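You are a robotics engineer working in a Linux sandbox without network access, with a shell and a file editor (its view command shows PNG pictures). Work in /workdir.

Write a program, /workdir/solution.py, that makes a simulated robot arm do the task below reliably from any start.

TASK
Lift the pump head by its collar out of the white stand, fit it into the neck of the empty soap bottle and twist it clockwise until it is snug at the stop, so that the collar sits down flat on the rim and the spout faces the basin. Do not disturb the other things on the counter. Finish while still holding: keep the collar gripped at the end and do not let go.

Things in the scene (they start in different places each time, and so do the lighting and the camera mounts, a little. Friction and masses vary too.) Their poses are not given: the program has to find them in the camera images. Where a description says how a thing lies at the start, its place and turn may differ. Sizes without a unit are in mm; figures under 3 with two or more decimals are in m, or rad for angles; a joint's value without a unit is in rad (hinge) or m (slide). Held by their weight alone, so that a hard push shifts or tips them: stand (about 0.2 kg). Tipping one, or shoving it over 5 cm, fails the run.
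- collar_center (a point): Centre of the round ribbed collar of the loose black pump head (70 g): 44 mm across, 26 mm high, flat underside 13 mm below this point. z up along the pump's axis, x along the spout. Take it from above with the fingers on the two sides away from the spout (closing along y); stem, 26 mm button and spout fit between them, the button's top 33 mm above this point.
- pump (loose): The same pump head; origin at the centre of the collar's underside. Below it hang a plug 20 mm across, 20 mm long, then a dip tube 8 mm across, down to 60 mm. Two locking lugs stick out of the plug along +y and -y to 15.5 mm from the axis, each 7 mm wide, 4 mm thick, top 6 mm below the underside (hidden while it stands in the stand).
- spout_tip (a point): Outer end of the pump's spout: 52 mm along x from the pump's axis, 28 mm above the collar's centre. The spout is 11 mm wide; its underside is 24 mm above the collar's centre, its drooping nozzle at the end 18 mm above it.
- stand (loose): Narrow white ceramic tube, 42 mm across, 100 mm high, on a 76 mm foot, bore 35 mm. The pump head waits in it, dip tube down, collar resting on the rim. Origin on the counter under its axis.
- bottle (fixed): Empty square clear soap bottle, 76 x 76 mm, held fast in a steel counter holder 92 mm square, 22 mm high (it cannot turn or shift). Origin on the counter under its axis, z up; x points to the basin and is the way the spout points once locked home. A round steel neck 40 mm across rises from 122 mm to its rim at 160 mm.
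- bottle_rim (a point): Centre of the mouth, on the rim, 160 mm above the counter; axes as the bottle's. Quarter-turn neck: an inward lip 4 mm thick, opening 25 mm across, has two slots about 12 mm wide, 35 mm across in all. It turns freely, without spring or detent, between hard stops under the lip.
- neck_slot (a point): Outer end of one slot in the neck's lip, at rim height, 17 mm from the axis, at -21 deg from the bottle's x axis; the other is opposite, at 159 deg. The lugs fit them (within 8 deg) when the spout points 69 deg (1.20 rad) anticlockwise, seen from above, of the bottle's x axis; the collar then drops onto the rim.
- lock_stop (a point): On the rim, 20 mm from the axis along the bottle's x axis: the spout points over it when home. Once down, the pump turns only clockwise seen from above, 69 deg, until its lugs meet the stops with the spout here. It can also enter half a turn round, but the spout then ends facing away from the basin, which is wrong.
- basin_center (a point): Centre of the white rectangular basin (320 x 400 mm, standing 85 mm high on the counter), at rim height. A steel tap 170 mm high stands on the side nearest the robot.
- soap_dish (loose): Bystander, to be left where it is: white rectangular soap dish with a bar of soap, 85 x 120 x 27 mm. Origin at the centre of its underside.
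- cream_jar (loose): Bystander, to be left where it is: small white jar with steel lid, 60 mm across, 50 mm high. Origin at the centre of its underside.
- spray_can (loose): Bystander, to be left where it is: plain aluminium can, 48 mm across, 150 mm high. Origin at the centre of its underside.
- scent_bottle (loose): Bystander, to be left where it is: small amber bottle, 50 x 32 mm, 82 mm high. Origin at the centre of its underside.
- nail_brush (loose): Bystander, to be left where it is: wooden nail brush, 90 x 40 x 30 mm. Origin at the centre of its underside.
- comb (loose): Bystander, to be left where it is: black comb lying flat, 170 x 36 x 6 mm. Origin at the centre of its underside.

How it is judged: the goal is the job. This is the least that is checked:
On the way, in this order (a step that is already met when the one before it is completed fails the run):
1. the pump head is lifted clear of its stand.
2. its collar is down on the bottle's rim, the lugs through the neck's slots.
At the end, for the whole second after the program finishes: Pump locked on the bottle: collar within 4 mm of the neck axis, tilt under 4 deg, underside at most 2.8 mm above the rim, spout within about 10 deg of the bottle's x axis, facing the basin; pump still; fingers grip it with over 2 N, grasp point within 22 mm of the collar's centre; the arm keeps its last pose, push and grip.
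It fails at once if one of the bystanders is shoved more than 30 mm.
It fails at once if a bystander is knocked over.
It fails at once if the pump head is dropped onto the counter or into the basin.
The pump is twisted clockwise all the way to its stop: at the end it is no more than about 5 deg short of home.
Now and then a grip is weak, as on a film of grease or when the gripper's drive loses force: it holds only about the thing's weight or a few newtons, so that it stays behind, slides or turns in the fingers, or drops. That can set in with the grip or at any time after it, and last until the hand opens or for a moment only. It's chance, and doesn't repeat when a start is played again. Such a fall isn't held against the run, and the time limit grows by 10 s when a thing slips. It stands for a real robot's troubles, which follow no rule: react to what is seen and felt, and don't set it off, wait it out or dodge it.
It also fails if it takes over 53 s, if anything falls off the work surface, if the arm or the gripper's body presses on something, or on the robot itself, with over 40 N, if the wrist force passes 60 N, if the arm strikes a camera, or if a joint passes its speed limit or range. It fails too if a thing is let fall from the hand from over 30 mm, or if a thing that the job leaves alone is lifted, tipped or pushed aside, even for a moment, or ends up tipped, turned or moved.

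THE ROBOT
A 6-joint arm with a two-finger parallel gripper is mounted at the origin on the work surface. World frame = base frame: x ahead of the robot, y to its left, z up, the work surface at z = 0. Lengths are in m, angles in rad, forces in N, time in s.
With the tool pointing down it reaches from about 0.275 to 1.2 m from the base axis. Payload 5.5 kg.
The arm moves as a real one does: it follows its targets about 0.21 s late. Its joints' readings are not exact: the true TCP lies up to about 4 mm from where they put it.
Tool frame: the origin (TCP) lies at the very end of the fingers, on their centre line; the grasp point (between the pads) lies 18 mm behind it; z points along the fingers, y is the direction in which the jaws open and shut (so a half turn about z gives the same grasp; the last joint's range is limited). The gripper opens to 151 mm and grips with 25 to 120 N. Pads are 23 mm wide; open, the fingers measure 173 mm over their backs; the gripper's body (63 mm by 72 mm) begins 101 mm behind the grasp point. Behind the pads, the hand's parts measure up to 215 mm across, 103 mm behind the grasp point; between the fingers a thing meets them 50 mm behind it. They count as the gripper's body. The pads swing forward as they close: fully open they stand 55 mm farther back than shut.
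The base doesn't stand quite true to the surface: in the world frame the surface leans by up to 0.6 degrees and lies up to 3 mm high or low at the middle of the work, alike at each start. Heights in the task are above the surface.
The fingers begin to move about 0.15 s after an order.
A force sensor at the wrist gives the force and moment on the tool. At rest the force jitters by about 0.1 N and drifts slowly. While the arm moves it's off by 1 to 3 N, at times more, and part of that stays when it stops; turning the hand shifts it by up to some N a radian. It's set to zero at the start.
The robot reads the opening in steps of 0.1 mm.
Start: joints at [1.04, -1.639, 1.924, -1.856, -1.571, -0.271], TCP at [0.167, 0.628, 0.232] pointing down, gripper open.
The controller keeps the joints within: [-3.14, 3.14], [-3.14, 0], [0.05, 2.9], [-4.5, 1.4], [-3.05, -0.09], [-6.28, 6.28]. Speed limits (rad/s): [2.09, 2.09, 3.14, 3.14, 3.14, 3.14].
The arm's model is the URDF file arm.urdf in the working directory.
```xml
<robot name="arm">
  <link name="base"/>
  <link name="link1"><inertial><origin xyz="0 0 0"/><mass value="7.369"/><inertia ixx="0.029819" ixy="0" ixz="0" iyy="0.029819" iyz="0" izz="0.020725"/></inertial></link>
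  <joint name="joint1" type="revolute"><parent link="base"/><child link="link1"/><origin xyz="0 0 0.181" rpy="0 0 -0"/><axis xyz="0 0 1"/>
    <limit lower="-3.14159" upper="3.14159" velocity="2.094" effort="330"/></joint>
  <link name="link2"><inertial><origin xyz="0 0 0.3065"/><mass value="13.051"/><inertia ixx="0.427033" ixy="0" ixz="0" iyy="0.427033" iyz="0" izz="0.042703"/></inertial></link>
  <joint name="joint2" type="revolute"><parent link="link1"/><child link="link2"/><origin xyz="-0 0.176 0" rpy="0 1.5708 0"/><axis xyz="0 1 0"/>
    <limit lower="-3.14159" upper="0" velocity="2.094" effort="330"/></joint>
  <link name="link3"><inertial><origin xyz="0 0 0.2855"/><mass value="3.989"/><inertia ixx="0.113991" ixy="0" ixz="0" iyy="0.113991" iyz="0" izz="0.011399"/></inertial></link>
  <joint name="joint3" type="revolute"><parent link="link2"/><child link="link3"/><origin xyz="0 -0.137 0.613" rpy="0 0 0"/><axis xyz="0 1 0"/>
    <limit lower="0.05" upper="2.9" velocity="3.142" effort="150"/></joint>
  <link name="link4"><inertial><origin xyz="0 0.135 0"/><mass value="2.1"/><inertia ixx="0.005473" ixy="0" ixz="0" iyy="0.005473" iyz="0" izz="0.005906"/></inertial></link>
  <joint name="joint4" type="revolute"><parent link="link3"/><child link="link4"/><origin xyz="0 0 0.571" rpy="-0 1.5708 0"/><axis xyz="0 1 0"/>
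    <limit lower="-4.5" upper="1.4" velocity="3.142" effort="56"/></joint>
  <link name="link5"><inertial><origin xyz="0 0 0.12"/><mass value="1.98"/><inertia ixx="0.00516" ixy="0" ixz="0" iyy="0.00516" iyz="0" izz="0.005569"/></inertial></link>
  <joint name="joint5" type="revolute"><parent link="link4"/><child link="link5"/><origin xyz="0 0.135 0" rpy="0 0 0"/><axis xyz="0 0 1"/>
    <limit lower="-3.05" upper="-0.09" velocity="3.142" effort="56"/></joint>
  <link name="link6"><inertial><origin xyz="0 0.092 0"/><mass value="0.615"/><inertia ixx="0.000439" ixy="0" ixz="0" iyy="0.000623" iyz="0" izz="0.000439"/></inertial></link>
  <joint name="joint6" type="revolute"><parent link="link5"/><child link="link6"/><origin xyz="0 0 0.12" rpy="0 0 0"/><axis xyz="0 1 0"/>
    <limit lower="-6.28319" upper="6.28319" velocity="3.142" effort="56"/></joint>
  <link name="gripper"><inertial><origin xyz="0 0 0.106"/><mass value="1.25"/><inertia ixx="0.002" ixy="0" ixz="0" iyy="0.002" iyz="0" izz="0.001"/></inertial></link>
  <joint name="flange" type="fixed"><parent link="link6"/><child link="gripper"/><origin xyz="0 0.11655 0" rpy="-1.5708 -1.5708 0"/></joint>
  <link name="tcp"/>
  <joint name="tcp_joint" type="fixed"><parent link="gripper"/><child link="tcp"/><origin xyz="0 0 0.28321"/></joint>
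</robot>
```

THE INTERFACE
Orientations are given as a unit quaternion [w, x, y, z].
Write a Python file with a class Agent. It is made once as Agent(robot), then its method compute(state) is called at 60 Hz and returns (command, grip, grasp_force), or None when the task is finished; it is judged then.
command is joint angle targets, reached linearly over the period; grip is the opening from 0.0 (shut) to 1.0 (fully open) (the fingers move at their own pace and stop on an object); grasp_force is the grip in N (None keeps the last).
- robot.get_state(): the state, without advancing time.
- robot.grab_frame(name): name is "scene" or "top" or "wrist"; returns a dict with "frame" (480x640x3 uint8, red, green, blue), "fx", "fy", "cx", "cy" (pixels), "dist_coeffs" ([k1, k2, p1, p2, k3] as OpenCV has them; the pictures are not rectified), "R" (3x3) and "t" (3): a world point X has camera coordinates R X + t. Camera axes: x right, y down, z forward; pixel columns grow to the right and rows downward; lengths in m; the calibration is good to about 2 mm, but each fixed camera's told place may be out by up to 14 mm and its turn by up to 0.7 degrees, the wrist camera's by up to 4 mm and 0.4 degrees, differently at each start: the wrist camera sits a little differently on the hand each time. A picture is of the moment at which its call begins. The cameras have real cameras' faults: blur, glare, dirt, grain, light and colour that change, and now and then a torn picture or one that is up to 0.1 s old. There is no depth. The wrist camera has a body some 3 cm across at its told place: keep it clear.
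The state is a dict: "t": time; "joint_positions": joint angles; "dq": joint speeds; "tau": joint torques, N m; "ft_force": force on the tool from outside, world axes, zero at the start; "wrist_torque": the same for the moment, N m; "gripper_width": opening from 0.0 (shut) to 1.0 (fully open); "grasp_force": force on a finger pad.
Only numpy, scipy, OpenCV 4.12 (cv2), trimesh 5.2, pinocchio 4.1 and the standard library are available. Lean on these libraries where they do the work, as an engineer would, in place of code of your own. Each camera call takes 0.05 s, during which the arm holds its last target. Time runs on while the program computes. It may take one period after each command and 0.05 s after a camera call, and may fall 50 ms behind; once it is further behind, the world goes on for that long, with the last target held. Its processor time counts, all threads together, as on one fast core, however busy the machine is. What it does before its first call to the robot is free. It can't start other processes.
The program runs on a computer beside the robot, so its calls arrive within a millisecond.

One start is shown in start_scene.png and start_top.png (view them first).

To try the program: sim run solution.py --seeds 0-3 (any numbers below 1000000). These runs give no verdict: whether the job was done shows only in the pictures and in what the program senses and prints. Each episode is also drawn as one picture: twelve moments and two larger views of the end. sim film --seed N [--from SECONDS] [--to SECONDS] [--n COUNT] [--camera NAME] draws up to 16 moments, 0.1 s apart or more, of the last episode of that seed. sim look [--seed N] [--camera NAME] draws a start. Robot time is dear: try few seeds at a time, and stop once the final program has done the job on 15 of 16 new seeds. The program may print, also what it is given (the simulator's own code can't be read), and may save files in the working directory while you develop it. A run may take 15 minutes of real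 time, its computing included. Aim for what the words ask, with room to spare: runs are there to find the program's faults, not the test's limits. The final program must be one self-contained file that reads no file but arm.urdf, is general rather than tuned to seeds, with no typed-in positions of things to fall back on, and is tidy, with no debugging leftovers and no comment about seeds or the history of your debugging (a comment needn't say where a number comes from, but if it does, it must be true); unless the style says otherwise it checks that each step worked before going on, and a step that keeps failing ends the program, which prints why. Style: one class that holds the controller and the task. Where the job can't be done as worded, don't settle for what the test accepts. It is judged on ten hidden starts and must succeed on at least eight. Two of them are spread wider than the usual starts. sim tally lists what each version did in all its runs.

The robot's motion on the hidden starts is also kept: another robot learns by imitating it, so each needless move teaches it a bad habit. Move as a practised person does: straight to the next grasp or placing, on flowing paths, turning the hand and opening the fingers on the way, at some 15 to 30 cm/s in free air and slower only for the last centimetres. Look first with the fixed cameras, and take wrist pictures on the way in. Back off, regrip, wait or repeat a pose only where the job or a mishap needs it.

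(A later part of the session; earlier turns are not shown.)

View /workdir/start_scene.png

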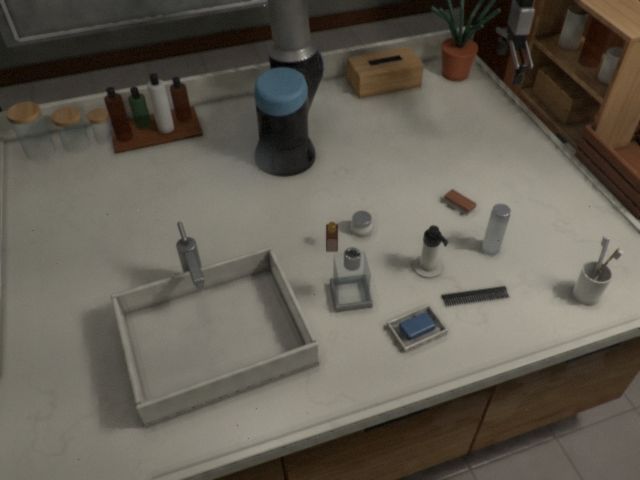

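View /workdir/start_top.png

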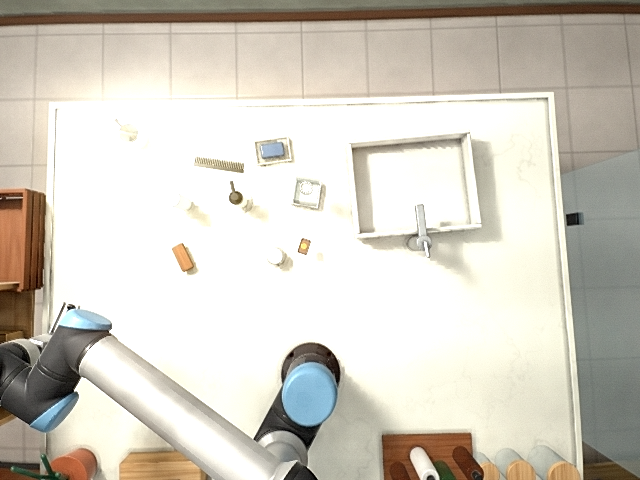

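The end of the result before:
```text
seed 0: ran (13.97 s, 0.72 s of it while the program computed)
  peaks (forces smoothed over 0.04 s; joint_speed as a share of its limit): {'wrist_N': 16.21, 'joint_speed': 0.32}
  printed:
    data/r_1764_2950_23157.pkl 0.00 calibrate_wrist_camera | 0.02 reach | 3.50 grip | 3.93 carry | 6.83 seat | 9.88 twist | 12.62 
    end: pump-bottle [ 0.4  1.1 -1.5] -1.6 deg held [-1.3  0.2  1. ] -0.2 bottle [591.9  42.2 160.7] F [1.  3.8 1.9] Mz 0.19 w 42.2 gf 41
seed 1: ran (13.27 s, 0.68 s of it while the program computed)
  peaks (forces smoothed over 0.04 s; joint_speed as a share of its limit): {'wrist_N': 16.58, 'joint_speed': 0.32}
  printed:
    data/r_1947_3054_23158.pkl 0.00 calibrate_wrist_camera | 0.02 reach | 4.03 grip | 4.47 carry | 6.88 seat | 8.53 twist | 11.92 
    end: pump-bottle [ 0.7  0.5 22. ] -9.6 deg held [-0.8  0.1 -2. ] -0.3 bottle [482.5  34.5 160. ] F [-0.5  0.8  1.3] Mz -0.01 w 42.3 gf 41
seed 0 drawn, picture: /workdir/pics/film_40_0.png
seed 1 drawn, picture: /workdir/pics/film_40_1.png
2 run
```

```bash
cd /workdir; python3 dev/show.py data/r_1764*.pkl p;cp pics/z.png pics/z0.png;  python3 dev/show.py data/r_1764*.pkl t 3.3 4.3 3;python3 dev/show.py data/r_1764*.pkl t 7.4 13 4; python3 dev/show.py data/r_1947*.pkl p;python3 dev/show.py data/r_1947*.pkl t 7.5 8.6 2
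```

View /workdir/pics/z0.png

View /workdir/pics/z.png

View /workdir/pics/film_40_0.png

```text
0 0.02 
3 1.82 | PUMP [ 439.3  401.5  101.5] 17.7 g0.75 v1.00 
4 2.17 | PUMP [ 443.9  390.5   95.2] 17.9 g0.70 v1.00 
5 2.47 | PUMP [ 437.8  403.1  100.8] 16.8 g0.96 v1.00 
6 2.82 | PUMP [ 437.5  403.5  100.6] 17.5 g0.96 v1.00 
7 3.12 | PUMP [ 437.6  403.4  101.3] 17.4 g0.96 v1.00 
8 3.93 | PUMP [ 437.4  403.1  100.5] 17.5 g0.91 v0.64 tool [-1.6  0.4  1.3] -0.1
9 4.35 | PUMP [ 435.7  402.   110.1] 17.6 g0.86 v0.64 tool [-2.8  0.7  3.3] -0.2
10 4.60 | PUMP [ 437.2  403.   155.3] 17.4 g0.89 v0.63 tool [-1.7  0.4  1.5] -0.0
11 4.85 | PUMP [ 438.2  402.2  208. ] 17.2 g0.90 v0.63 tool [-1.5  0.2  1.2] 0.1
12 5.10 | PUMP [ 446.2  382.4  237.5] 15.3 g0.91 v0.64 tool [-1.3  0.2  1. ] -0.1
13 5.35 | PUMP [ 466.9  330.5  242.1] 9.9 g0.90 v0.63 tool [-1.3  0.3  0.9] -0.1
14 5.60 | PUMP [ 492.2  267.3  242.5] 3.2 g0.93 v0.63 tool [-1.3  0.3  0.8] -0.1| NECK [ 591.9   41.2  160.4] -88.7 g0.99 v1.00 | HOLD [ 593.7   41.6  160.4] -86.1 g0.73 v0.95 
15 5.85 | PUMP [ 518.1  202.4  242.6] -3.5 g0.92 v0.63 tool [-1.1  0.3  0.6] -0.2| NECK [ 591.8   41.3  160.1] -87.4 g0.92 v1.00 | HOLD [ 593.1   41.2  160.1] -88.1 g0.77 v0.84 
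16 6.10 | PUMP [ 547.3  136.3  243. ] -10.2 g0.91 v0.62 tool [-0.9  0.2  0. ] -0.1| NECK [ 591.6   42.   160. ] -88.1 g0.93 v1.00 | HOLD [ 593.5   42.1  160. ] -87.9 g0.79 v0.77 
17 6.35 | PUMP [ 574.9   76.3  243.2] -16.1 g0.92 v0.62 tool [-0.9  0.2 -0.3] -0.1| NECK [ 591.4   42.4  160.3] -88.0 g0.87 v0.78 | HOLD [ 596.4   40.1  160.3] -87.1 g0.79 v0.81 
18 6.60 | PUMP [ 589.    47.1  242.5] -18.9 g0.91 v0.63 tool [-0.9  0.2 -0.2] -0.0| NECK [ 592.1   42.4  160.3] -87.9 g0.74 v0.49 | HOLD [ 597.4   38.7  160.3] -87.5 g0.84 v0.81 
19 12.62 | PUMP [ 592.3   43.3  159.2] -89.4 g0.91 v0.63 tool [-1.3  0.2  1. ] -0.2
3.30 reach [ 438.8  403.4  124.8   17.5] [ -0.4   0.3 -21.7  -0.1] F [ 0.6 -1.  -0.9] M [-0.6 -1.3  0.8] w66.1 g0 v124
3.35 reach [ 438.7  403.5  119.    17.5] [ -0.3   0.2 -17.3  -0.1] F [-0.1 -1.8 -0.5] M [-0.5 -0.5  0.5] w66.1 g0 v111
3.40 reach [ 438.6  403.6  113.9   17.5] [ -0.2   0.1 -12.7  -0.1] F [-0.3 -1.  -0.2] M [-0.5  0.3 -0.7] w66.1 g0 v93
3.45 reach [ 438.4  403.6  109.8   17.5] [ 0.   0.1 -8.7 -0.1] F [-0.1 -0.4  0.1] M [-0.6 -0.3 -0.5] w66.1 g0 v72
3.50 grip [ 438.3  403.6  106.8   17.4] [ 0.1  0.1 -5.7 -0. ] F [ 0.7  0.1 -1.4] M [ 0.9 -0.5  0.8] w66.1 g0 v49
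3.55 grip [ 438.3  403.6  104.8   17.4] [ 0.1  0.1 -3.6 -0. ] F [ 0.6 -0.7 -1.3] M [-1.  -1.5 -0.7] w66.1 g0 v34
3.60 grip [ 438.3  403.6  103.4   17.4] [ 0.1  0.1 -2.3 -0. ] F [-0.  -0.2 -1.2] M [-1.4 -1.1 -0.5] w66.1 g0 v21
3.65 grip [ 438.3  403.6  102.6   17.4] [ 0.1  0.1 -1.4 -0. ] F [ 0.2 -0.5 -0.9] M [-1.6 -1.7 -0.1] w66.1 g0 v13
3.70 grip [ 438.4  403.7  102.1   17.4] [ 0.1  0.  -0.9 -0. ] F [ 0.4 -0.5 -0.5] M [-1.4 -2.4  0.2] w59.6 g0 v8
3.75 grip [ 438.4  403.7  101.7   17.4] [ 0.   0.  -0.6 -0. ] F [ 0.4 -0.3 -0.7] M [-1.  -2.8  0.2] w51.7 g0 v5
3.80 grip [ 438.4  403.7  101.5   17.4] [ 0.   0.  -0.3 -0. ] F [ 0.7 -4.   3.9] M [-71.2  -4.3  -0.5] w43.7 g4 v12
3.85 grip [ 438.8  403.9  101.8   17.4] [-0.4 -0.2 -0.7 -0. ] F [-0.9 -1.3  6.2] M [-28.9  59.8   0. ] w42.3 g41 v1
3.90 grip [ 438.8  403.9  101.8   17.4] [-0.4 -0.2 -0.6 -0. ] F [-1.5 -1.8  8.5] M [-43.   78.5  -0.6] w42.3 g41 v1
4.00 carry [ 438.9  403.9  101.8   17.4] [-0.4 -0.2 -0.3 -0. ] F [-1.5 -1.4  8.6] M [-38.2  70.    0.8] w42.3 g41 v1
4.05 carry [ 438.9  403.9  101.8   17.4] [-0.5 -0.2  1.2 -0. ] F [-1.3 -1.5  8.5] M [-37.8  67.9  -0.6] w42.3 g41 v1
4.10 carry [ 438.9  403.9  101.9   17.4] [-0.5 -0.2  4.3 -0. ] F [ 0.7 -0.5  4.1] M [ 4.8 -6.5 -0.4] w42.3 g41 v2
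4.15 carry [ 438.6  403.8  102.    17.4] [-0.2 -0.1  9.3  0. ] F [ 0.5 -0.6 -1.5] M [-1.1 -2.7  0.2] w42.2 g41 v11
4.20 carry [ 438.3  403.6  102.8   17.4] [  0.1   0.1  15.7   0. ] F [ 0.8 -0.7 -1.4] M [-1.2  0.3 -1.1] w42.2 g41 v28
4.25 carry [ 438.2  403.6  104.8   17.4] [  0.2   0.1  22.7   0. ] F [ 0.7 -1.2 -1.4] M [-1.7 -1.4 -0.3] w42.2 g41 v54
4.30 carry [ 438.1  403.6  108.3   17.4] [  0.3   0.2  29.6   0. ] F [ 0.8 -0.8 -1.8] M [-1.  -2.2 -0.3] w42.2 g41 v85
7.40 seat [592.9  42.  223.8 -19. ] [ -0.1   0.  -18.8   0. ] F [ 0.3 -0.5  0.5] M [-3.4 -1.9 -0.9] w42.2 g41 v83
7.47 seat [592.9  42.1 218.2 -19. ] [ -0.1   0.  -19.2   0. ] F [-0.  -0.  -0.8] M [-2.6 -2.7 -0.5] w42.2 g41 v86
7.53 seat [592.9  42.1 212.4 -19. ] [ -0.1   0.  -19.2   0. ] F [ 0.8 -0.1 -0.9] M [-2.5 -4.1 -0.5] w42.2 g41 v88
7.60 seat [592.9  42.1 206.5 -19. ] [ -0.1   0.  -18.2   0. ] F [ 0.6 -0.5 -1.5] M [-3.2 -2.8 -1.2] w42.2 g41 v89
7.67 seat [592.8  42.1 200.6 -19. ] [ -0.    0.  -15.8  -0. ] F [-0.3 -0.6 -1.8] M [-2.1 -2.7  0.4] w42.2 g41 v86
7.73 seat [592.8  42.1 195.2 -19. ] [  0.   -0.  -12.3  -0. ] F [ 0.1  0.2 -1.1] M [-2.  -2.8 -0.6] w42.2 g41 v76
7.80 seat [592.7  42.1 190.7 -19. ] [ 0.1 -0.  -8.9 -0. ] F [ 0.7 -0.1 -1.1] M [-3.2 -1.6 -0.3] w42.2 g41 v60
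7.87 seat [592.7  42.1 187.3 -19. ] [ 0.1 -0.  -6.5 -0. ] F [ 0.9 -0.7 -0.5] M [-3.3 -2.9 -1.1] w42.2 g41 v44
7.93 seat [592.7  42.1 184.8 -19. ] [ 0.1 -0.  -5.1 -0. ] F [ 0.5  0.2 -0.7] M [-2.2 -2.8 -1.2] w42.2 g41 v32
8.00 seat [592.7  42.1 182.9 -19. ] [ 0.1 -0.  -4.3  0. ] F [-0.  -1.1 -0.9] M [-2.5 -2.9 -1.1] w42.2 g41 v25
8.07 seat [592.7  42.1 181.5 -19. ] [ 0.1 -0.  -3.9 -0. ] F [ 0.3 -0.2 -0.8] M [-2.7 -2.4 -1.2] w42.2 g41 v20
8.13 seat [592.7  42.1 180.2 -19. ] [ 0.1 -0.  -3.7 -0. ] F [ 0.4 -0.9 -0.9] M [-1.9 -3.6 -0.4] w42.2 g41 v18
8.20 seat [592.7  42.1 179.  -19. ] [ 0.1 -0.  -3.6 -0. ] F [ 0.1 -0.6 -0.6] M [-2.2 -1.3 -0.5] w42.2 g41 v18
8.27 seat [592.7  42.1 177.9 -19. ] [ 0.1 -0.  -3.5  0. ] F [ 0.5 -0.9 -0.7] M [-2.7 -0.9 -1.2] w42.2 g41 v16
8.33 seat [592.7  42.1 176.8 -19. ] [ 0.1 -0.  -3.4  0. ] F [ 0.4 -1.8 -0.2] M [-4.1 -1.8 -0.8] w42.2 g41 v16
8.40 seat [592.8  42.1 175.7 -19. ] [ 0.  -0.  -3.4 -0. ] F [ 0.3 -1.1 -0.2] M [-2.5 -0.9 -0.6] w42.2 g41 v16
8.47 seat [592.7  42.1 174.6 -19. ] [ 0.1 -0.  -3.4 -0. ] F [ 0.1 -1.1 -0.7] M [-3.6 -2.5 -0.5] w42.2 g41 v17
8.53 seat [592.7  42.1 173.5 -19. ] [ 0.1 -0.  -3.4  0. ] F [ 0.6 -0.5 -1. ] M [-2.  -2.4 -1.1] w42.2 g41 v15
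8.60 seat [592.7  42.1 172.5 -19. ] [ 0.1 -0.  -3.4 -0. ] F [ 0.6 -1.2 -1.1] M [-2.5 -2.4 -1.5] w42.2 g41 v15
8.67 seat [592.7  42.1 171.4 -19. ] [ 0.1 -0.  -3.4 -0. ] F [ 0.4 -1.3 -1.2] M [-3.  -1.4 -0.4] w42.2 g41 v15
8.73 seat [592.8  42.1 170.3 -19. ] [ 0.  -0.  -3.4 -0. ] F [ 1.  -0.8 -0.4] M [-2.1 -2.9 -1.2] w42.2 g41 v16
8.80 seat [592.7  42.1 169.3 -19. ] [ 0.1 -0.  -3.4  0. ] F [ 0.8 -0.7 -1. ] M [-2.6 -2.4  0.1] w42.2 g41 v16
8.87 seat [592.7  42.1 168.2 -19. ] [ 0.1 -0.  -3.4 -0. ] F [ 0.2 -0.7 -1.1] M [-2.2 -2.2 -1.1] w42.2 g41 v16
8.93 seat [592.7  42.1 167.2 -19. ] [ 0.1 -0.  -3.4  0. ] F [-0.3 -0.8 -0.6] M [-2.5 -1.3 -0.9] w42.2 g41 v16
9.00 seat [592.7  42.1 166.1 -19. ] [ 0.1 -0.  -3.4 -0. ] F [ 0.3 -1.4 -0.3] M [-2.9 -1.6 -0.9] w42.2 g41 v15
9.07 seat [592.7  42.1 165.  -19. ] [ 0.1 -0.  -3.4  0. ] F [-0.2 -1.4 -0.7] M [-4.2 -1.9 -0.3] w42.2 g41 v17
9.13 seat [592.7  42.1 163.9 -19. ] [ 0.1 -0.  -3.4  0. ] F [ 0.4 -1.2 -0.5] M [-3.6 -1.6 -0.7] w42.2 g41 v16
9.20 seat [592.7  42.1 162.9 -19. ] [ 0.1 -0.  -3.4 -0. ] F [ 0.5 -1.4 -0.8] M [-3.5 -2.5 -1.1] w42.2 g41 v17
9.27 seat [592.7  42.1 161.8 -19. ] [ 0.1 -0.  -3.4 -0. ] F [ 0.8 -0.9 -0.5] M [-1.9 -1.8 -0.4] w42.2 g41 v16
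9.33 seat [592.7  42.1 160.7 -19. ] [ 0.1 -0.  -3.4  0. ] F [ 0.8 -0.9 -0.8] M [-3.  -2.9 -1.1] w42.2 g41 v16
9.40 seat [593.  42. 160. -19.] [-0.2  0.   0.  -0. ] F [-2.8 -0.4 14.6] M [ 31.4 113.2  -0.5] w42.2 g42 v13
9.47 seat [593.6  41.9 160.  -19. ] [-0.8  0.2  0.1  0. ] F [-3.1 -0.4 15.8] M [ 37.  142.2  -0.8] w42.2 g43 v1
9.53 seat [593.6  41.9 160.1 -19. ] [-0.8  0.1 -0.1  0. ] F [ 1.3 -1.   6.8] M [  6.5 -25.3  -2.1] w42.2 g42 v1
9.60 seat [593.4  41.9 160.2 -19. ] [-0.6  0.1 -0.1  0. ] F [ 1.7 -1.4  4.4] M [ -6.3 -37.3  -1.9] w42.2 g41 v3
9.67 seat [593.3  41.9 160.2 -19. ] [-0.4  0.1 -0.2  0. ] F [ 1.1 -1.5  3. ] M [ -8.2 -27.8  -1.6] w42.2 g41 v2
9.73 seat [593.2  42.  160.2 -19. ] [-0.3  0.1 -0.2  0. ] F [ 1.  -1.3  2.1] M [ -9.4 -22.9  -1.3] w42.2 g41 v1
9.80 seat [593.1  42.  160.2 -19. ] [-0.3  0.1 -0.2  0. ] F [ 1.  -1.3  1.7] M [ -8.8 -21.3  -1.8] w42.2 g41 v2
9.87 seat [593.1  42.  160.2 -19. ] [-0.2  0.1 -0.2  0. ] F [ 0.9 -1.4  1.5] M [ -7.9 -19.4  -1. ] w42.2 g41 v1
9.93 twist [593.1  42.  160.2 -19. ] [-0.2  0.1 -0.2 -0.6] F [ 0.8 -1.3  1.5] M [ -8.  -19.3  -1.9] w42.2 g41 v0
10.00 twist [593.   42.  160.2 -19. ] [-0.2  0.  -0.2 -2. ] F [ 0.7 -1.3  1.5] M [-11.5  -8.6  -0.7] w42.2 g41 v1
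10.07 twist [593.   42.  160.2 -19.4] [-0.2  0.  -0.2 -4.1] F [ 0.2 -1.   1.7] M [-11.2  11.9   0.2] w42.2 g41 v1
10.13 twist [593.   42.  160.2 -20.2] [-0.1 -0.  -0.2 -6.6] F [ 0.6 -0.7  1.3] M [-9.1 17.5  0.9] w42.2 g41 v0
10.20 twist [593.   42.  160.2 -21.7] [-0.2 -0.  -0.2 -8.9] F [-0.4 -0.6  1.5] M [-9.5 20.4  0.5] w42.2 g41 v1
10.27 twist [593.   42.  160.2 -24. ] [ -0.2  -0.1  -0.2 -10.4] F [-1.  -1.6  1.7] M [-10.4  20.2  -0.6] w42.2 g41 v1
10.33 twist [593.   41.9 160.2 -26.9] [ -0.2  -0.1  -0.2 -11.3] F [ 0.5 -1.6  1.6] M [-8.4 20.9  0.7] w42.2 g41 v1
10.40 twist [593.   41.9 160.3 -30.2] [ -0.2  -0.1  -0.2 -11.9] F [-0.7 -0.6  2.6] M [-9.3 20.1  0.6] w42.2 g41 v0
10.47 twist [592.9  41.8 160.2 -33.7] [ -0.2  -0.1  -0.2 -12.1] F [ 0.7 -0.5  2. ] M [-9.7 20.7  0.6] w42.2 g41 v1
10.53 twist [592.9  41.8 160.3 -37.4] [ -0.2  -0.1  -0.2 -12.3] F [ 0.3 -1.9  3. ] M [-11.2  22.4   0.4] w42.2 g41 v1
10.60 twist [592.9  41.8 160.2 -41.1] [ -0.2  -0.1  -0.2 -12.4] F [ 0.4 -2.1  2.4] M [-11.5  23.   -0.1] w42.2 g41 v1
10.67 twist [592.9  41.7 160.3 -44.9] [ -0.2  -0.   -0.2 -12.5] F [ 0.8 -2.4  3.9] M [-10.8  21.1   0. ] w42.2 g41 v1
10.73 twist [592.9  41.7 160.3 -48.7] [ -0.2  -0.1  -0.2 -12.5] F [ 0.4 -2.4  2.7] M [-11.4  23.5   0.6] w42.2 g41 v1
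10.80 twist [592.8  41.7 160.3 -52.5] [ -0.2  -0.   -0.2 -12.5] F [-1.5 -3.2  2.9] M [-12.   22.9   0.1] w42.2 g41 v1
10.87 twist [592.8  41.6 160.3 -56.3] [ -0.2  -0.   -0.2 -12.5] F [-1.6 -2.6  2.4] M [-11.9  24.8   0.3] w42.2 g41 v2
10.93 twist [592.8  41.6 160.3 -60.1] [ -0.3  -0.   -0.2 -12.2] F [-0.1 -2.7  1.8] M [-12.7  25.    0.5] w42.2 g41 v2
11.00 twist [592.8  41.6 160.3 -63.9] [ -0.2  -0.   -0.2 -11.3] F [-0.2 -2.   1.9] M [-11.8  24.8  -0. ] w42.2 g41 v1
11.07 twist [592.7  41.5 160.3 -67.5] [ -0.2   0.   -0.2 -10. ] F [ 0.2 -1.7  1.9] M [-12.8  26.8   0.3] w42.2 g41 v1
11.13 twist [592.7  41.5 160.3 -70.8] [-0.2  0.  -0.2 -8.6] F [-1.1 -2.2  3.1] M [-12.2  25.9  -0.7] w42.2 g41 v1
11.20 twist [592.7  41.5 160.3 -73.7] [-0.2  0.  -0.2 -7.2] F [-1.7 -0.8  1.9] M [-11.9  26.7   0.3] w42.2 g41 v1
11.27 twist [592.7  41.5 160.3 -76.2] [-0.2  0.  -0.2 -6. ] F [-1.3 -1.8  3.2] M [-12.9  28.2   0.3] w42.2 g41 v1
11.33 twist [592.6  41.5 160.3 -78.2] [-0.2  0.  -0.2 -5. ] F [-1.5 -2.   2.4] M [-11.9  27.4   0.5] w42.2 g41 v1
11.40 twist [592.6  41.5 160.3 -80. ] [-0.2  0.  -0.2 -4.1] F [-0.6 -2.1  2.4] M [-11.1  27.6   0.1] w42.2 g41 v1
11.47 twist [592.6  41.5 160.3 -81.4] [-0.2  0.  -0.2 -3.4] F [-0.8 -2.1  1.8] M [-11.2  27.9  -0.4] w42.2 g41 v1
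11.53 twist [592.6  41.5 160.3 -82.6] [-0.2  0.1 -0.2 -3. ] F [-0.8 -1.9  2.5] M [-7.3 25.6  0.4] w42.2 g41 v1
11.60 twist [592.6  41.5 160.3 -83.6] [-0.2  0.  -0.2 -2.8] F [-0.8 -0.9  2.7] M [ 17.4  17.7   1.2] w42.2 g41 v1
11.67 twist [592.6  41.5 160.3 -84.5] [-0.2 -0.  -0.2 -2.7] F [-0.4 -0.7  2.8] M [ 47.6  10.3   2. ] w42.2 g41 v2
11.73 twist [592.6  41.6 160.3 -85.3] [-0.2 -0.1 -0.2 -2.6] F [ 0.7 -0.1  2.6] M [ 77.7   1.9   2.6] w42.2 g41 v1
11.80 twist [592.6  41.7 160.3 -86.1] [-0.2 -0.2 -0.2 -2.6] F [ 0.1  1.3  2.4] M [109.4  -8.2   4.1] w42.2 g41 v1
11.87 twist [592.6  41.7 160.3 -86.9] [-0.2 -0.3 -0.2 -2.5] F [-0.1  1.9  1.9] M [143.2 -18.9   4.4] w42.2 g41 v2
11.93 twist [592.6  41.8 160.3 -87.6] [-0.2 -0.3 -0.2 -2.5] F [ 1.8  2.6  2. ] M [175.8 -32.5   7.7] w42.2 g41 v2
12.00 twist [592.6  41.9 160.2 -88.4] [-0.2 -0.4 -0.2 -2.5] F [ 1.1  2.8  1.4] M [189.6 -36.   12.1] w42.2 g41 v2
12.07 twist [592.6  41.9 160.2 -89.2] [-0.2 -0.4 -0.2 -2.5] F [ 1.3  3.4  1.5] M [196.6 -44.1  21.4] w42.2 g41 v1
12.13 twist [592.6  41.9 160.3 -89.9] [-0.2 -0.4 -0.2  0.4] F [ 1.1  3.5  1.5] M [200.4 -40.3  32.9] w42.2 g41 v1
12.20 twist [592.6  41.9 160.3 -90.3] [-0.2 -0.4 -0.2  0.7] F [ 1.1  3.5  1.7] M [198.7 -41.4  30.8] w42.2 g41 v1
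12.27 twist [592.6  41.9 160.3 -90.1] [-0.2 -0.4 -0.2  0.6] F [ 0.8  3.8  1.6] M [200.  -42.7  24.1] w42.2 g41 v1
12.33 twist [592.6  41.9 160.2 -89.9] [-0.2 -0.4 -0.2  0.3] F [ 1.   4.   1.9] M [200.2 -43.3  22.2] w42.2 g41 v1
12.40 twist [592.6  41.9 160.3 -89.8] [-0.2 -0.4 -0.2  0.2] F [ 0.5  3.8  1.7] M [199.9 -42.2  20.3] w42.2 g41 v1
12.47 twist [592.6  41.9 160.2 -89.7] [-0.2 -0.4 -0.2  0.1] F [ 0.7  4.   1.9] M [199.4 -41.5  19.8] w42.2 g41 v1
12.53 twist [592.6  41.9 160.2 -89.6] [-0.2 -0.4 -0.2  0.1] F [ 0.9  4.   1.9] M [199.9 -43.4  18.9] w42.2 g41 v0
12.60 twist [592.6  41.9 160.3 -89.6] [-0.2 -0.4 -0.2  0. ] F [ 1.1  3.8  1.9] M [199.7 -43.1  18.6] w42.2 g41 v1
0 0.02 
3 2.35 | PUMP [ 543.   282.9   99.6] -36.2 g0.80 v0.90 
4 2.70 | PUMP [ 542.2  285.3  102.6] -36.7 g0.98 v1.00 
5 3.00 | PUMP [ 542.4  285.4  103.2] -36.5 g0.98 v1.00 
6 3.35 | PUMP [ 542.4  285.1  100.3] -36.5 g0.95 v1.00 
7 3.65 | PUMP [ 541.5  285.7  101.3] -36.3 g0.96 v1.00 
8 4.47 | PUMP [ 541.9  285.6  101.8] -36.1 g0.93 v0.64 tool [-0.8  0.3 -2.1] -0.3
9 4.90 | PUMP [ 542.   285.   116.6] -36.3 g0.78 v0.63 tool [ 0.1  0.  -3.4] -0.2
10 5.15 | PUMP [ 542.3  285.5  161.3] -36.5 g0.87 v0.63 tool [-0.3 -0.1 -3.2] -0.0
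11 5.40 | PUMP [ 542.3  283.9  213.1] -36.2 g0.90 v0.63 tool [-0.1 -0.1 -3.5] -0.1| NECK [ 465.8   37.7  160.2] -88.3 g0.17 v0.61 
12 5.65 | PUMP [ 536.4  260.8  238.1] -34.6 g0.93 v0.64 tool [-0.4 -0.1 -2.6] -0.1| NECK [ 467.3   41.4  159.9] -88.3 g0.18 v1.00 
13 5.90 | PUMP [ 523.   204.2  241.1] -30.6 g0.95 v0.64 tool [-0.7  0.2 -2. ] -0.5| NECK [ 467.1   43.4  159.9] -88.3 g0.26 v1.00 
14 6.15 | PUMP [ 507.6  137.2  242. ] -26.3 g0.93 v0.64 tool [-0.5  0.2 -2.5] -0.3| NECK [ 464.3   43.2  159.5] -88.3 g0.33 v1.00 
15 6.40 | PUMP [ 493.    74.6  242.7] -22.2 g0.93 v0.64 tool [-0.3  0.1 -3. ] -0.3| NECK [ 470.    37.7  159.9] -88.3 g0.21 v0.50 
16 6.65 | PUMP [ 484.5   41.3  242.8] -19.9 g0.93 v0.64 tool [-0.2  0.3 -3.3] -0.5
17 11.92 | PUMP [ 483.1   35.1  182. ] -97.9 g0.93 v0.64 tool [-0.8  0.1 -2. ] -0.3
7.50 seat [482.9  34.7 215.8 -20. ] [ -0.1   0.  -19.1  -0. ] F [-0.7 -0.2  0.7] M [-1.  -0.5 -0.3] w42.3 g41 v85
7.53 seat [482.9  34.7 212.9 -20. ] [ -0.1   0.  -19.2  -0. ] F [-0.7 -0.2 -0.4] M [ -5.7 -19.1   0.6] w42.3 g41 v85
7.57 seat [482.9  34.7 210.1 -20. ] [ -0.1   0.  -19.3  -0. ] F [-0.7 -0.4 -0.6] M [ -7.8 -28.1  -0.3] w42.3 g41 v87
7.60 seat [483.   34.7 207.2 -20. ] [ -0.2   0.  -19.1  -0. ] F [-0.1  0.2 -0.7] M [ -8.4 -28.7  -0.3] w42.3 g41 v87
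7.63 seat [483.   34.7 204.3 -20. ] [ -0.2   0.1 -18.7  -0. ] F [-0.5 -0.2 -0.4] M [ -9.6 -30.5  -0.2] w42.3 g41 v87
7.67 seat [483.   34.7 201.3 -20. ] [ -0.2   0.  -17.8  -0. ] F [-0.2 -1.7 -0.5] M [-10.3 -32.7   0.3] w42.3 g41 v88
7.70 seat [483.   34.7 198.4 -20.1] [ -0.2   0.1 -16.6   0. ] F [-0.1 -0.6  0. ] M [-10.7 -36.3  -0.1] w42.3 g41 v87
7.73 seat [483.   34.7 195.6 -20. ] [ -0.2   0.1 -15.1  -0. ] F [-0.2 -0.7  0.9] M [-11.6 -40.7   0. ] w42.3 g41 v84
7.77 seat [482.9  34.7 192.9 -20. ] [ -0.1   0.1 -13.3   0. ] F [ 0.5 -1.   0.6] M [-13.5 -46.2  -0.7] w42.3 g41 v78
7.80 seat [482.9  34.7 190.4 -20. ] [ -0.1   0.  -11.5   0. ] F [-0.2 -0.4  0.7] M [-14.9 -51.8  -0.1] w42.3 g41 v72
7.83 seat [482.9  34.7 188.1 -20.1] [-0.1  0.  -9.8  0. ] F [-0.4  0.7  0.4] M [-16.6 -56.3  -1. ] w42.3 g41 v63
7.87 seat [482.9  34.7 186.2 -20. ] [-0.1  0.  -8.4  0. ] F [ 0.2  0.  -0.9] M [-17.9 -61.1  -0.3] w42.3 g41 v56
7.90 seat [482.9  34.7 184.5 -20.1] [-0.1  0.  -7.2  0. ] F [ 0.6 -0.2 -0.3] M [-18.7 -63.7  -0.2] w42.3 g41 v48
7.93 seat [482.9  34.7 183.  -20.1] [-0.1  0.  -6.3  0. ] F [ 0.8 -0.8  0. ] M [-20.1 -66.   -0.9] w42.3 g41 v39
7.97 seat [482.9  34.7 181.8 -20.1] [-0.1  0.  -5.6  0. ] F [ 1.6 -0.  -0.1] M [-19.5 -66.    0.1] w42.3 g41 v34
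8.00 seat [482.9  34.7 180.7 -20. ] [-0.1  0.  -5.1  0. ] F [ 0.7  0.   0.2] M [-19.  -64.3   0.4] w42.3 g41 v29
8.03 seat [482.9  34.7 179.8 -20. ] [ 0.  0.  0.  0.] F [-1.   0.8  9.5] M [ -7.  -21.2   0.3] w42.3 g42 v18
8.07 seat [483.3  34.6 179.4 -20.1] [-0.4  0.1  0.4  0. ] F [-2.5  1.1 17.8] M [-3.7 55.3 -0.2] w42.3 g43 v17
8.10 seat [483.7  34.4 179.3 -20.1] [-0.8  0.3  0.5  0. ] F [-2.9  0.6 19.7] M [ 8.1 98.5 -0.1] w42.3 g43 v6
8.13 seat [483.8  34.4 179.4 -20.1] [-0.8  0.3  0.4  0. ] F [-2.7  0.7 15.4] M [  12.5  101.3    1. ] w42.3 g43 v3
8.17 seat [483.7  34.4 179.5 -20. ] [-0.8  0.3  0.3  0. ] F [-2.3  0.6 12. ] M [ 10.   85.    0.2] w42.3 g42 v5
8.20 seat [483.6  34.5 179.6 -20. ] [-0.6  0.2  0.3  0. ] F [-1.9  0.9  9.2] M [  6.5  64.7   0.1] w42.3 g42 v5
8.23 seat [483.5  34.5 179.7 -20. ] [-0.5  0.2  0.2  0. ] F [-1.7  0.8  7.1] M [ 3.6 46.7 -0.3] w42.3 g42 v4
8.27 seat [483.4  34.5 179.7 -20. ] [-0.5  0.2  0.1 -0. ] F [-1.6  0.5  5.8] M [  0.9  33.    0.1] w42.3 g42 v3
8.30 seat [483.3  34.6 179.8 -20. ] [-0.4  0.1  0.  -0. ] F [-1.4  0.5  5. ] M [-0.9 21.5 -0.8] w42.3 g42 v3
8.33 seat [483.3  34.6 179.9 -20. ] [-0.3  0.1 -0.  -0. ] F [-1.   0.2  3.9] M [-2.1 12.5 -0.3] w42.3 g41 v2
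8.37 seat [483.2  34.6 179.9 -20. ] [-0.3  0.1 -0.1  0. ] F [-1.   0.2  3.4] M [-3.5  6.   0.1] w42.3 g41 v2
8.40 seat [483.2  34.6 179.9 -20. ] [-0.2  0.1 -0.1 -0. ] F [-0.6  0.2  2.8] M [-5.8 -0.6 -0.3] w42.3 g41 v1
8.43 seat [483.2  34.6 179.9 -20. ] [-0.2  0.1 -0.1  0. ] F [-0.6  0.3  2.3] M [-5.5 -4.4 -0.1] w42.3 g41 v2
8.47 seat [483.1  34.6 179.9 -20. ] [-0.2  0.1 -0.1 -0. ] F [-0.5  0.2  2. ] M [-5.6 -7.2 -0. ] w42.3 g41 v1
8.50 seat [483.1  34.6 180.  -20. ] [-0.2  0.1 -0.1 -0. ] F [-0.4  0.2  1.9] M [ -6.8 -10.   -0.1] w42.3 g41 v1
8.53 twist [483.1  34.6 180.  -20. ] [-0.2  0.1 -0.1 -0.1] F [-0.5  0.2  1.8] M [ -7.7 -12.8   0. ] w42.3 g41 v1
8.57 twist [483.1  34.7 179.9 -20. ] [-0.2  0.  -0.1 -0.3] F [-0.5  0.2  1.6] M [ -7.9 -14.1  -0.8] w42.3 g41 v0
8.60 twist [483.1  34.6 180.  -20.1] [-0.2  0.1 -0.1 -0.9] F [-0.5  0.3  1.5] M [ -8.1 -15.9  -0.6] w42.3 g41 v1
```

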